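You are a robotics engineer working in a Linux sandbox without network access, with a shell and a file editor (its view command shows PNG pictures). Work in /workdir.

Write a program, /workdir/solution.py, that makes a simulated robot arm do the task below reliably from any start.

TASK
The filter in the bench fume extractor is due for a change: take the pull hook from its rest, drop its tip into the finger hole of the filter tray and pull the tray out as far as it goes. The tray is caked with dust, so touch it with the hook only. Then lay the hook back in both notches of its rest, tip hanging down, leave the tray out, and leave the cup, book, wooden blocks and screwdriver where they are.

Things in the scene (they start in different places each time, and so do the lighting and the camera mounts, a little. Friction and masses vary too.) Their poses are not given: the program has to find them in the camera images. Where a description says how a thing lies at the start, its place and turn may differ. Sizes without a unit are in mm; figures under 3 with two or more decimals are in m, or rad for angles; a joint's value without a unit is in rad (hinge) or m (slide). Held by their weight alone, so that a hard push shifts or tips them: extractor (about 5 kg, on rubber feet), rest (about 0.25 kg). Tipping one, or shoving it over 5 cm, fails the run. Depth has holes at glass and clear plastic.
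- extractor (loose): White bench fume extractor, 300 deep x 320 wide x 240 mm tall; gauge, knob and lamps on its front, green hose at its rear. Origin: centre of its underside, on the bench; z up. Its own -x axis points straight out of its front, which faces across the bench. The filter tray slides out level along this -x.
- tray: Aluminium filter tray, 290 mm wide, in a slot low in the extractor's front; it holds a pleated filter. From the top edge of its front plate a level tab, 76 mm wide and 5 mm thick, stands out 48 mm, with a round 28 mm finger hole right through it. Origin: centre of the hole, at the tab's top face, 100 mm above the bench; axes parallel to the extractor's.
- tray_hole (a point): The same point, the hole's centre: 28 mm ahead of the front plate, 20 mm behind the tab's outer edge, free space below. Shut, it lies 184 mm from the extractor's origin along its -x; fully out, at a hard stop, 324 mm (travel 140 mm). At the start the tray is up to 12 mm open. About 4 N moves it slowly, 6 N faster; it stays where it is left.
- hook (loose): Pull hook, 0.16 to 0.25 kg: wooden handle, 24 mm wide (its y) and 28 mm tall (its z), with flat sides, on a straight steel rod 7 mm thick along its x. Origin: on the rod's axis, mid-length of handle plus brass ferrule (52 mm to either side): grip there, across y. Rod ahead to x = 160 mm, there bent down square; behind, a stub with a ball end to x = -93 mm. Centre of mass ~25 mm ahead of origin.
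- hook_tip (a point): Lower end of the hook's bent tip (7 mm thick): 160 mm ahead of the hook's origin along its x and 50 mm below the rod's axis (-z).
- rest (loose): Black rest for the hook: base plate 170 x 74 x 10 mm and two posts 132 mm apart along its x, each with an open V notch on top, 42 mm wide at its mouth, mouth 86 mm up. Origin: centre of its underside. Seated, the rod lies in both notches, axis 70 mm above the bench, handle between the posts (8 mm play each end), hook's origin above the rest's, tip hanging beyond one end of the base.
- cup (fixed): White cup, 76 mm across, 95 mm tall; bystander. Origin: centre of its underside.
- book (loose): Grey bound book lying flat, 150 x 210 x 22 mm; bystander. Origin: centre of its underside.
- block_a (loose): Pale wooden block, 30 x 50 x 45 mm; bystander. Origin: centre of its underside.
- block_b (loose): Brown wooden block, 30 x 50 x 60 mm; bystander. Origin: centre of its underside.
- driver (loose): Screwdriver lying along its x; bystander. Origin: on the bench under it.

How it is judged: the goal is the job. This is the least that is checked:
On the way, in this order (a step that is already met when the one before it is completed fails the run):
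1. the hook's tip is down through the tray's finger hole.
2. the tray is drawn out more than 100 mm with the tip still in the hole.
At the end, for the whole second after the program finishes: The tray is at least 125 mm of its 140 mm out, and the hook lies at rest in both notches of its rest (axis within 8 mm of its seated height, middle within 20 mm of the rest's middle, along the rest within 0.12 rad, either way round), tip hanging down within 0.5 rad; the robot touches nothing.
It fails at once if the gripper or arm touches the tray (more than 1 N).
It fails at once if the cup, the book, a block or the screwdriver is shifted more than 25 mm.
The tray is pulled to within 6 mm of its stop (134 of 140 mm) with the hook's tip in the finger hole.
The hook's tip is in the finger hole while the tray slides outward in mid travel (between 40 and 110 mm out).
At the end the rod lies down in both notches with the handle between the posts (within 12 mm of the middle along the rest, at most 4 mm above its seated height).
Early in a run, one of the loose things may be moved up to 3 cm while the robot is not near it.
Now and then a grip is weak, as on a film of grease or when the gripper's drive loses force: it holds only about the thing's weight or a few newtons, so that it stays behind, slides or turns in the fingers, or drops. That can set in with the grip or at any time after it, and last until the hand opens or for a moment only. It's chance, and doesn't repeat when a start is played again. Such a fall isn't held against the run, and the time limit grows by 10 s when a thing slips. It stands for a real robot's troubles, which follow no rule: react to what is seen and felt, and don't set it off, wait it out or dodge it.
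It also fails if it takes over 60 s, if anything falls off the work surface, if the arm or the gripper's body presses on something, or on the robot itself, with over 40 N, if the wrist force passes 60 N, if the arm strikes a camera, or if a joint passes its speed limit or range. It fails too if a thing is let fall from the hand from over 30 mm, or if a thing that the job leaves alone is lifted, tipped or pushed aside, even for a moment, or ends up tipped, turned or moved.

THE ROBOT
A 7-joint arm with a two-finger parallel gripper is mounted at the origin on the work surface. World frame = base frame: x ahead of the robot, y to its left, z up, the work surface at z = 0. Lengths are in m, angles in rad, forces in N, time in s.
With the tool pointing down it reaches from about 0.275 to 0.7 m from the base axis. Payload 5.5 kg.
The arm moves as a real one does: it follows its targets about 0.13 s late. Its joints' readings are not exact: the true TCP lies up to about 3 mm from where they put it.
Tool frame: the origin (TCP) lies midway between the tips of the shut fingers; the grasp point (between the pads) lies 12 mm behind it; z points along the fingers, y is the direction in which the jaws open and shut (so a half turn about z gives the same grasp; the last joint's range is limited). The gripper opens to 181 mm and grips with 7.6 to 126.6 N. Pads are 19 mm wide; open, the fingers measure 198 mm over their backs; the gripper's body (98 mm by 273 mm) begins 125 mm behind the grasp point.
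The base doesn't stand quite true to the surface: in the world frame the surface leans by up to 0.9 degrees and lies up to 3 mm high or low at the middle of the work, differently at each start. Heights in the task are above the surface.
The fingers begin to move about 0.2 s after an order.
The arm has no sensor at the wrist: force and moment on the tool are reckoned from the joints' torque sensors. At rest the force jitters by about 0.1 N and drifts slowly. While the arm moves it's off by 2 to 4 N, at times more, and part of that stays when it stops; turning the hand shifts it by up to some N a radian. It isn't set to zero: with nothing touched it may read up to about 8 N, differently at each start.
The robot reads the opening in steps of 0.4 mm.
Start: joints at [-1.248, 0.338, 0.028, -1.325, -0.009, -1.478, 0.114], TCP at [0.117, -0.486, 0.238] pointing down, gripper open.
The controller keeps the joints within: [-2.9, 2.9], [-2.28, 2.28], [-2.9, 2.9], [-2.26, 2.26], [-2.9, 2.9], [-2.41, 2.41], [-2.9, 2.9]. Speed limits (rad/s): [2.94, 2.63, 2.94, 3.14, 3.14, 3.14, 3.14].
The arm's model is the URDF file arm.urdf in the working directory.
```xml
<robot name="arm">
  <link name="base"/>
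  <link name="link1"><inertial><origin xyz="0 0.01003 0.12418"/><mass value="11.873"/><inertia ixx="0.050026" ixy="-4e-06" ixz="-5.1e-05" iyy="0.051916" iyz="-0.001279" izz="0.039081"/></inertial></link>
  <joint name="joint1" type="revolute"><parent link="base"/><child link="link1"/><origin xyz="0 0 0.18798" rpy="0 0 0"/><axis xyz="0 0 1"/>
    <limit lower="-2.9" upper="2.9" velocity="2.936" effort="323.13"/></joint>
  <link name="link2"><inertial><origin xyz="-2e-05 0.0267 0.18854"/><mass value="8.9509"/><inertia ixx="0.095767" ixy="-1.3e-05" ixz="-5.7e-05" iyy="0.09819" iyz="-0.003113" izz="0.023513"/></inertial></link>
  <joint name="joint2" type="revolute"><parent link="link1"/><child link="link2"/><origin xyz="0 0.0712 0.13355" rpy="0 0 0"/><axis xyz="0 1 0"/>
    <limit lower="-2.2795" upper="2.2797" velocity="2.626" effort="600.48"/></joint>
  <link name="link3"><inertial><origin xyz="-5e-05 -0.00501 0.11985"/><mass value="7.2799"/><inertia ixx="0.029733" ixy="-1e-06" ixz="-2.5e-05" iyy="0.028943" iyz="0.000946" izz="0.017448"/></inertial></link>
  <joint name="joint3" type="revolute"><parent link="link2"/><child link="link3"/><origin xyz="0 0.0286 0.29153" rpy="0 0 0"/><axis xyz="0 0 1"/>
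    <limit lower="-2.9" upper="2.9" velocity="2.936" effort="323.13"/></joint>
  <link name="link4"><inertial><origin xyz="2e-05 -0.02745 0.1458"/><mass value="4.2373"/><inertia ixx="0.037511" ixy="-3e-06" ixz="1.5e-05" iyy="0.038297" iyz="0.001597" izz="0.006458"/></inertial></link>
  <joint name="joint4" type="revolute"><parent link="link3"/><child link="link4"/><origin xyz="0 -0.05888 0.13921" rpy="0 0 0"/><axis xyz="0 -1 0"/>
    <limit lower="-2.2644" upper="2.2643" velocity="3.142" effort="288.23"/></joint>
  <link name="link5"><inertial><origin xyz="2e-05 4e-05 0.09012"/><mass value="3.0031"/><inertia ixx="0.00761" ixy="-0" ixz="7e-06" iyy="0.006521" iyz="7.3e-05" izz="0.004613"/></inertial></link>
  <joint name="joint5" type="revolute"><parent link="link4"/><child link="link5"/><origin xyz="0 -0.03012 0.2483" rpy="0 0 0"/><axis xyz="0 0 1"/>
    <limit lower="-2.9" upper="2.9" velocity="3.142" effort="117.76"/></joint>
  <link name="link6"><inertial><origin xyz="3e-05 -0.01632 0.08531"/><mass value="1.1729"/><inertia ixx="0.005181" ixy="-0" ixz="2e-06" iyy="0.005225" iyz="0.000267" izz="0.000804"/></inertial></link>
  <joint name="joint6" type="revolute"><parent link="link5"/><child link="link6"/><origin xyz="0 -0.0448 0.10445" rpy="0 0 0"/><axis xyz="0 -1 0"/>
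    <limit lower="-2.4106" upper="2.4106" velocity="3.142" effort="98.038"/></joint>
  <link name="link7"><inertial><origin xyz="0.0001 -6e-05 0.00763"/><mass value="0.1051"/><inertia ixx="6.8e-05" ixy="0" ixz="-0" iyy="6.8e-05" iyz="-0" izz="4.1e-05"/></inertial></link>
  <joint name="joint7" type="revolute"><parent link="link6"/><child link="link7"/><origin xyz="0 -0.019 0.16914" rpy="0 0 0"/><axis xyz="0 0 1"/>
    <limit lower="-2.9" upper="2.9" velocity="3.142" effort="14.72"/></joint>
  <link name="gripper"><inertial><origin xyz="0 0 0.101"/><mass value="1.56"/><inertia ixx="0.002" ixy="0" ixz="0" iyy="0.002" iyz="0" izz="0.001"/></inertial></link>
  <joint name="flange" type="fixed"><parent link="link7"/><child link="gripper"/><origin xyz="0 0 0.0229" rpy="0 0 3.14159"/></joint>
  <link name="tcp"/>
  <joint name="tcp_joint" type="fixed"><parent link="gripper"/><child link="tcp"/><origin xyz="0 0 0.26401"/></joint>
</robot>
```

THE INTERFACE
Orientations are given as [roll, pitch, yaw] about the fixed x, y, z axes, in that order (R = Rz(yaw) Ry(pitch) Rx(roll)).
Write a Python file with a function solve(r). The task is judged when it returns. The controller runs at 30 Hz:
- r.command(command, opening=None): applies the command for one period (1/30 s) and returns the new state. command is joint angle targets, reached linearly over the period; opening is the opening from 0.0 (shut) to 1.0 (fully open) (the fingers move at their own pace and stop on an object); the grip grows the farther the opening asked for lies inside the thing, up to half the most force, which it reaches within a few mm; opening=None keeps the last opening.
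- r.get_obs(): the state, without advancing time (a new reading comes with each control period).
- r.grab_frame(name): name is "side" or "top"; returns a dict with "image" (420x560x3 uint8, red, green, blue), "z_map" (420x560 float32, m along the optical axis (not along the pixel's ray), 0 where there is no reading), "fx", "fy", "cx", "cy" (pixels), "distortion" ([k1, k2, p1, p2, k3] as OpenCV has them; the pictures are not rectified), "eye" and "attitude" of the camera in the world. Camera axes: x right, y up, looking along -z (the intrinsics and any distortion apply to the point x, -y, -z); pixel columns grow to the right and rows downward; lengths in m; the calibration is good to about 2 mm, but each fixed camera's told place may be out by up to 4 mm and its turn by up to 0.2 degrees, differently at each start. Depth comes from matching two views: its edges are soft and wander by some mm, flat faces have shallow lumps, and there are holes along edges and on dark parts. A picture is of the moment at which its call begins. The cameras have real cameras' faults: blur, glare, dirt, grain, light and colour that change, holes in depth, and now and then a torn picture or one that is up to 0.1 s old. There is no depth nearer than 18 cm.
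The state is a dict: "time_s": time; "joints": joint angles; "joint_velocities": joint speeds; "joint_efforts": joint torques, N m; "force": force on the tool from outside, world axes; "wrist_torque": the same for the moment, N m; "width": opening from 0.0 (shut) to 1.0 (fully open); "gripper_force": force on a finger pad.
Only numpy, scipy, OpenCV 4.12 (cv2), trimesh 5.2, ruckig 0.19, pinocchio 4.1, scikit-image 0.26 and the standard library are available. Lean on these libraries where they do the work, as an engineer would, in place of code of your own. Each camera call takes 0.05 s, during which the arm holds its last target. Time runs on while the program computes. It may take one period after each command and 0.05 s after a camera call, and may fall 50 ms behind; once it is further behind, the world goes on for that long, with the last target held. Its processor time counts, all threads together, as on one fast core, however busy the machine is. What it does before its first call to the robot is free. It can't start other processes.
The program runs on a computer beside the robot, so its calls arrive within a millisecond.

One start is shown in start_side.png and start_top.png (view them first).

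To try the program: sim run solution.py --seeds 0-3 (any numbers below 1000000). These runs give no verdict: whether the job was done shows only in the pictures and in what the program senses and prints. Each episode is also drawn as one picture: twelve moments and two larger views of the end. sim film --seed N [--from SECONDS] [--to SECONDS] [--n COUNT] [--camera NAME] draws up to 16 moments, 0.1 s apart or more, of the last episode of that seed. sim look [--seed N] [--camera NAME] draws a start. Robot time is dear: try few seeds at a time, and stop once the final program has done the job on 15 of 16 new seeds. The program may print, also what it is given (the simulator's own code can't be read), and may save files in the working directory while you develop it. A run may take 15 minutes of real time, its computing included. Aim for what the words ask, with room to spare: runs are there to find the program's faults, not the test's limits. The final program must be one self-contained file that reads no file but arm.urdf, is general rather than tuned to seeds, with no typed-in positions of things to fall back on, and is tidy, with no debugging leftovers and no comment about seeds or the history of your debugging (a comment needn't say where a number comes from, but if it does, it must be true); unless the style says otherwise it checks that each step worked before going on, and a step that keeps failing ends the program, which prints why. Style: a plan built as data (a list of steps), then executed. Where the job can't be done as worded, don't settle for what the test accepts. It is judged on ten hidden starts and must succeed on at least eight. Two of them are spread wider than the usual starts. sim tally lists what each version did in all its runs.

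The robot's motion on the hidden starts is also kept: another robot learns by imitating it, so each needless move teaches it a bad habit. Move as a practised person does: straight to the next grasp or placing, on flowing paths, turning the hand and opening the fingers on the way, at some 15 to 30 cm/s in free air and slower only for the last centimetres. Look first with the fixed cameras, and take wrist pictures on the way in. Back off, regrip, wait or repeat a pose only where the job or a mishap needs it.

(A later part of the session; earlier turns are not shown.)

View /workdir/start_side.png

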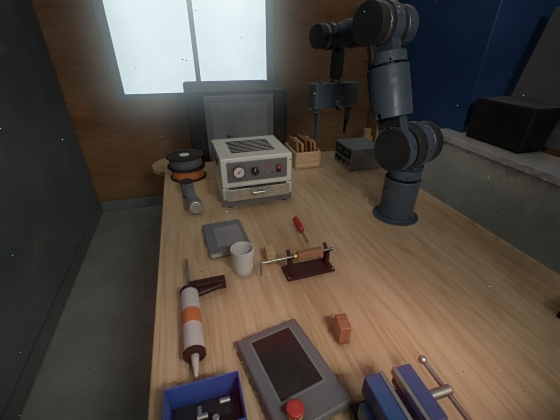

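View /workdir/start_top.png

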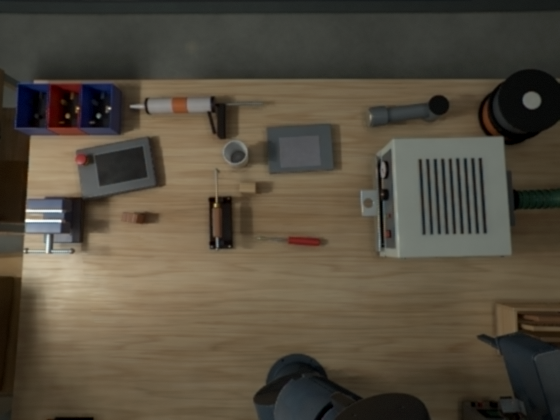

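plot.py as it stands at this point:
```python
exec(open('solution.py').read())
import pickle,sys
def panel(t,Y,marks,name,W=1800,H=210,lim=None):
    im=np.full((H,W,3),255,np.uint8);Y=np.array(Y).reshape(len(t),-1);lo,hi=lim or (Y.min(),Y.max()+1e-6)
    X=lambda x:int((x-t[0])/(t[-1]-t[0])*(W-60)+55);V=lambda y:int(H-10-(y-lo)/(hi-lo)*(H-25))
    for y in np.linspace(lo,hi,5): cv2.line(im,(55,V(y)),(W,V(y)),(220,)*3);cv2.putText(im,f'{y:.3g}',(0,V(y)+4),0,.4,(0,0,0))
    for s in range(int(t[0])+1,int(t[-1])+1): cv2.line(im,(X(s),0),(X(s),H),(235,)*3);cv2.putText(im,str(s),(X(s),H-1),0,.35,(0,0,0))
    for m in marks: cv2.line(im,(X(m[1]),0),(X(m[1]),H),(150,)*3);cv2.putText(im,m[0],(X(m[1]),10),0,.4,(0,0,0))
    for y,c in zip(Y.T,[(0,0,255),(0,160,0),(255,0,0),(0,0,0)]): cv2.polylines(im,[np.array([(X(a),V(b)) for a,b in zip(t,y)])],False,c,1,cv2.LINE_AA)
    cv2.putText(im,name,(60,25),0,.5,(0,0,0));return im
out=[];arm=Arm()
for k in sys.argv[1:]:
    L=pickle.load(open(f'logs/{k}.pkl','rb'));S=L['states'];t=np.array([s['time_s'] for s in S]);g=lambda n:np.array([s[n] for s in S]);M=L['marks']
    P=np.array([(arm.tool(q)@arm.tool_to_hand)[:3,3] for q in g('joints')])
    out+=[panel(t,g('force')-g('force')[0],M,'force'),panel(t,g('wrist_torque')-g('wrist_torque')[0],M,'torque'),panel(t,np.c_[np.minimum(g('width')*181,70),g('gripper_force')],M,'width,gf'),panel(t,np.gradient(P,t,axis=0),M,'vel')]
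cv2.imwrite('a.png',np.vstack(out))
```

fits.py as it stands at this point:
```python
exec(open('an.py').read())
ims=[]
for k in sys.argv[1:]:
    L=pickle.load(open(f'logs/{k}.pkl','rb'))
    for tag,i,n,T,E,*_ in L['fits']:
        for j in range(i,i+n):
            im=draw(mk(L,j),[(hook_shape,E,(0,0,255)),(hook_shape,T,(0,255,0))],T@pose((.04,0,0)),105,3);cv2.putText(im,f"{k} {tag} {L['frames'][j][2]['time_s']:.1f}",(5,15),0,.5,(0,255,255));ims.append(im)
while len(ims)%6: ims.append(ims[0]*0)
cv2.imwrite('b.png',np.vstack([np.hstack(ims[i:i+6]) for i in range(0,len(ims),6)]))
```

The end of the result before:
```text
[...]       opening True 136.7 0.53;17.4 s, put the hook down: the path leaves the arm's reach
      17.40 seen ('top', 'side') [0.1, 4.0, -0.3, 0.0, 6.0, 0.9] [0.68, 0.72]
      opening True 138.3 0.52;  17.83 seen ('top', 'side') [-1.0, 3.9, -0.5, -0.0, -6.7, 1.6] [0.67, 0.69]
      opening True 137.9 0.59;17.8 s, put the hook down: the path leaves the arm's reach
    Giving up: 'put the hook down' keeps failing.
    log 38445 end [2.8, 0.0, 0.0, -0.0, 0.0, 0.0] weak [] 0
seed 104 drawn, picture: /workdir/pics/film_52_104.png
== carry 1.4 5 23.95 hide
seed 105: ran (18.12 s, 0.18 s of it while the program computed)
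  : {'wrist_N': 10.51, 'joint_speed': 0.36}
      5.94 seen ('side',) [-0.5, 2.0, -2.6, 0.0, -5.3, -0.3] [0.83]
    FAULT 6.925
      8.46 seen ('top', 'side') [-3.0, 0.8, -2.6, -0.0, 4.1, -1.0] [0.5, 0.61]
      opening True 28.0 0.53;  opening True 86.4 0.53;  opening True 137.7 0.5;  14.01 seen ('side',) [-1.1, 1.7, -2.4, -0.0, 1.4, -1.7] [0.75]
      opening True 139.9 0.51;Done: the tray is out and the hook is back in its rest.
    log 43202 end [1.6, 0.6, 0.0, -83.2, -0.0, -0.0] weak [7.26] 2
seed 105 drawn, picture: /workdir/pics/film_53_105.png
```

```bash
cd /workdir; python3 plot.py 29637; python3 fits.py 29637 38445; cp logs/29637.pkl logs/slideA.pkl; cp logs/38445.pkl logs/hangB.pkl; sim film --seed 103 --from 11.5 --to 17 --n 12
```

View /workdir/a.png

View /workdir/b.png

View /workdir/pics/part_4_103.png

```text
picture: /workdir/pics/part_4_103.png
```

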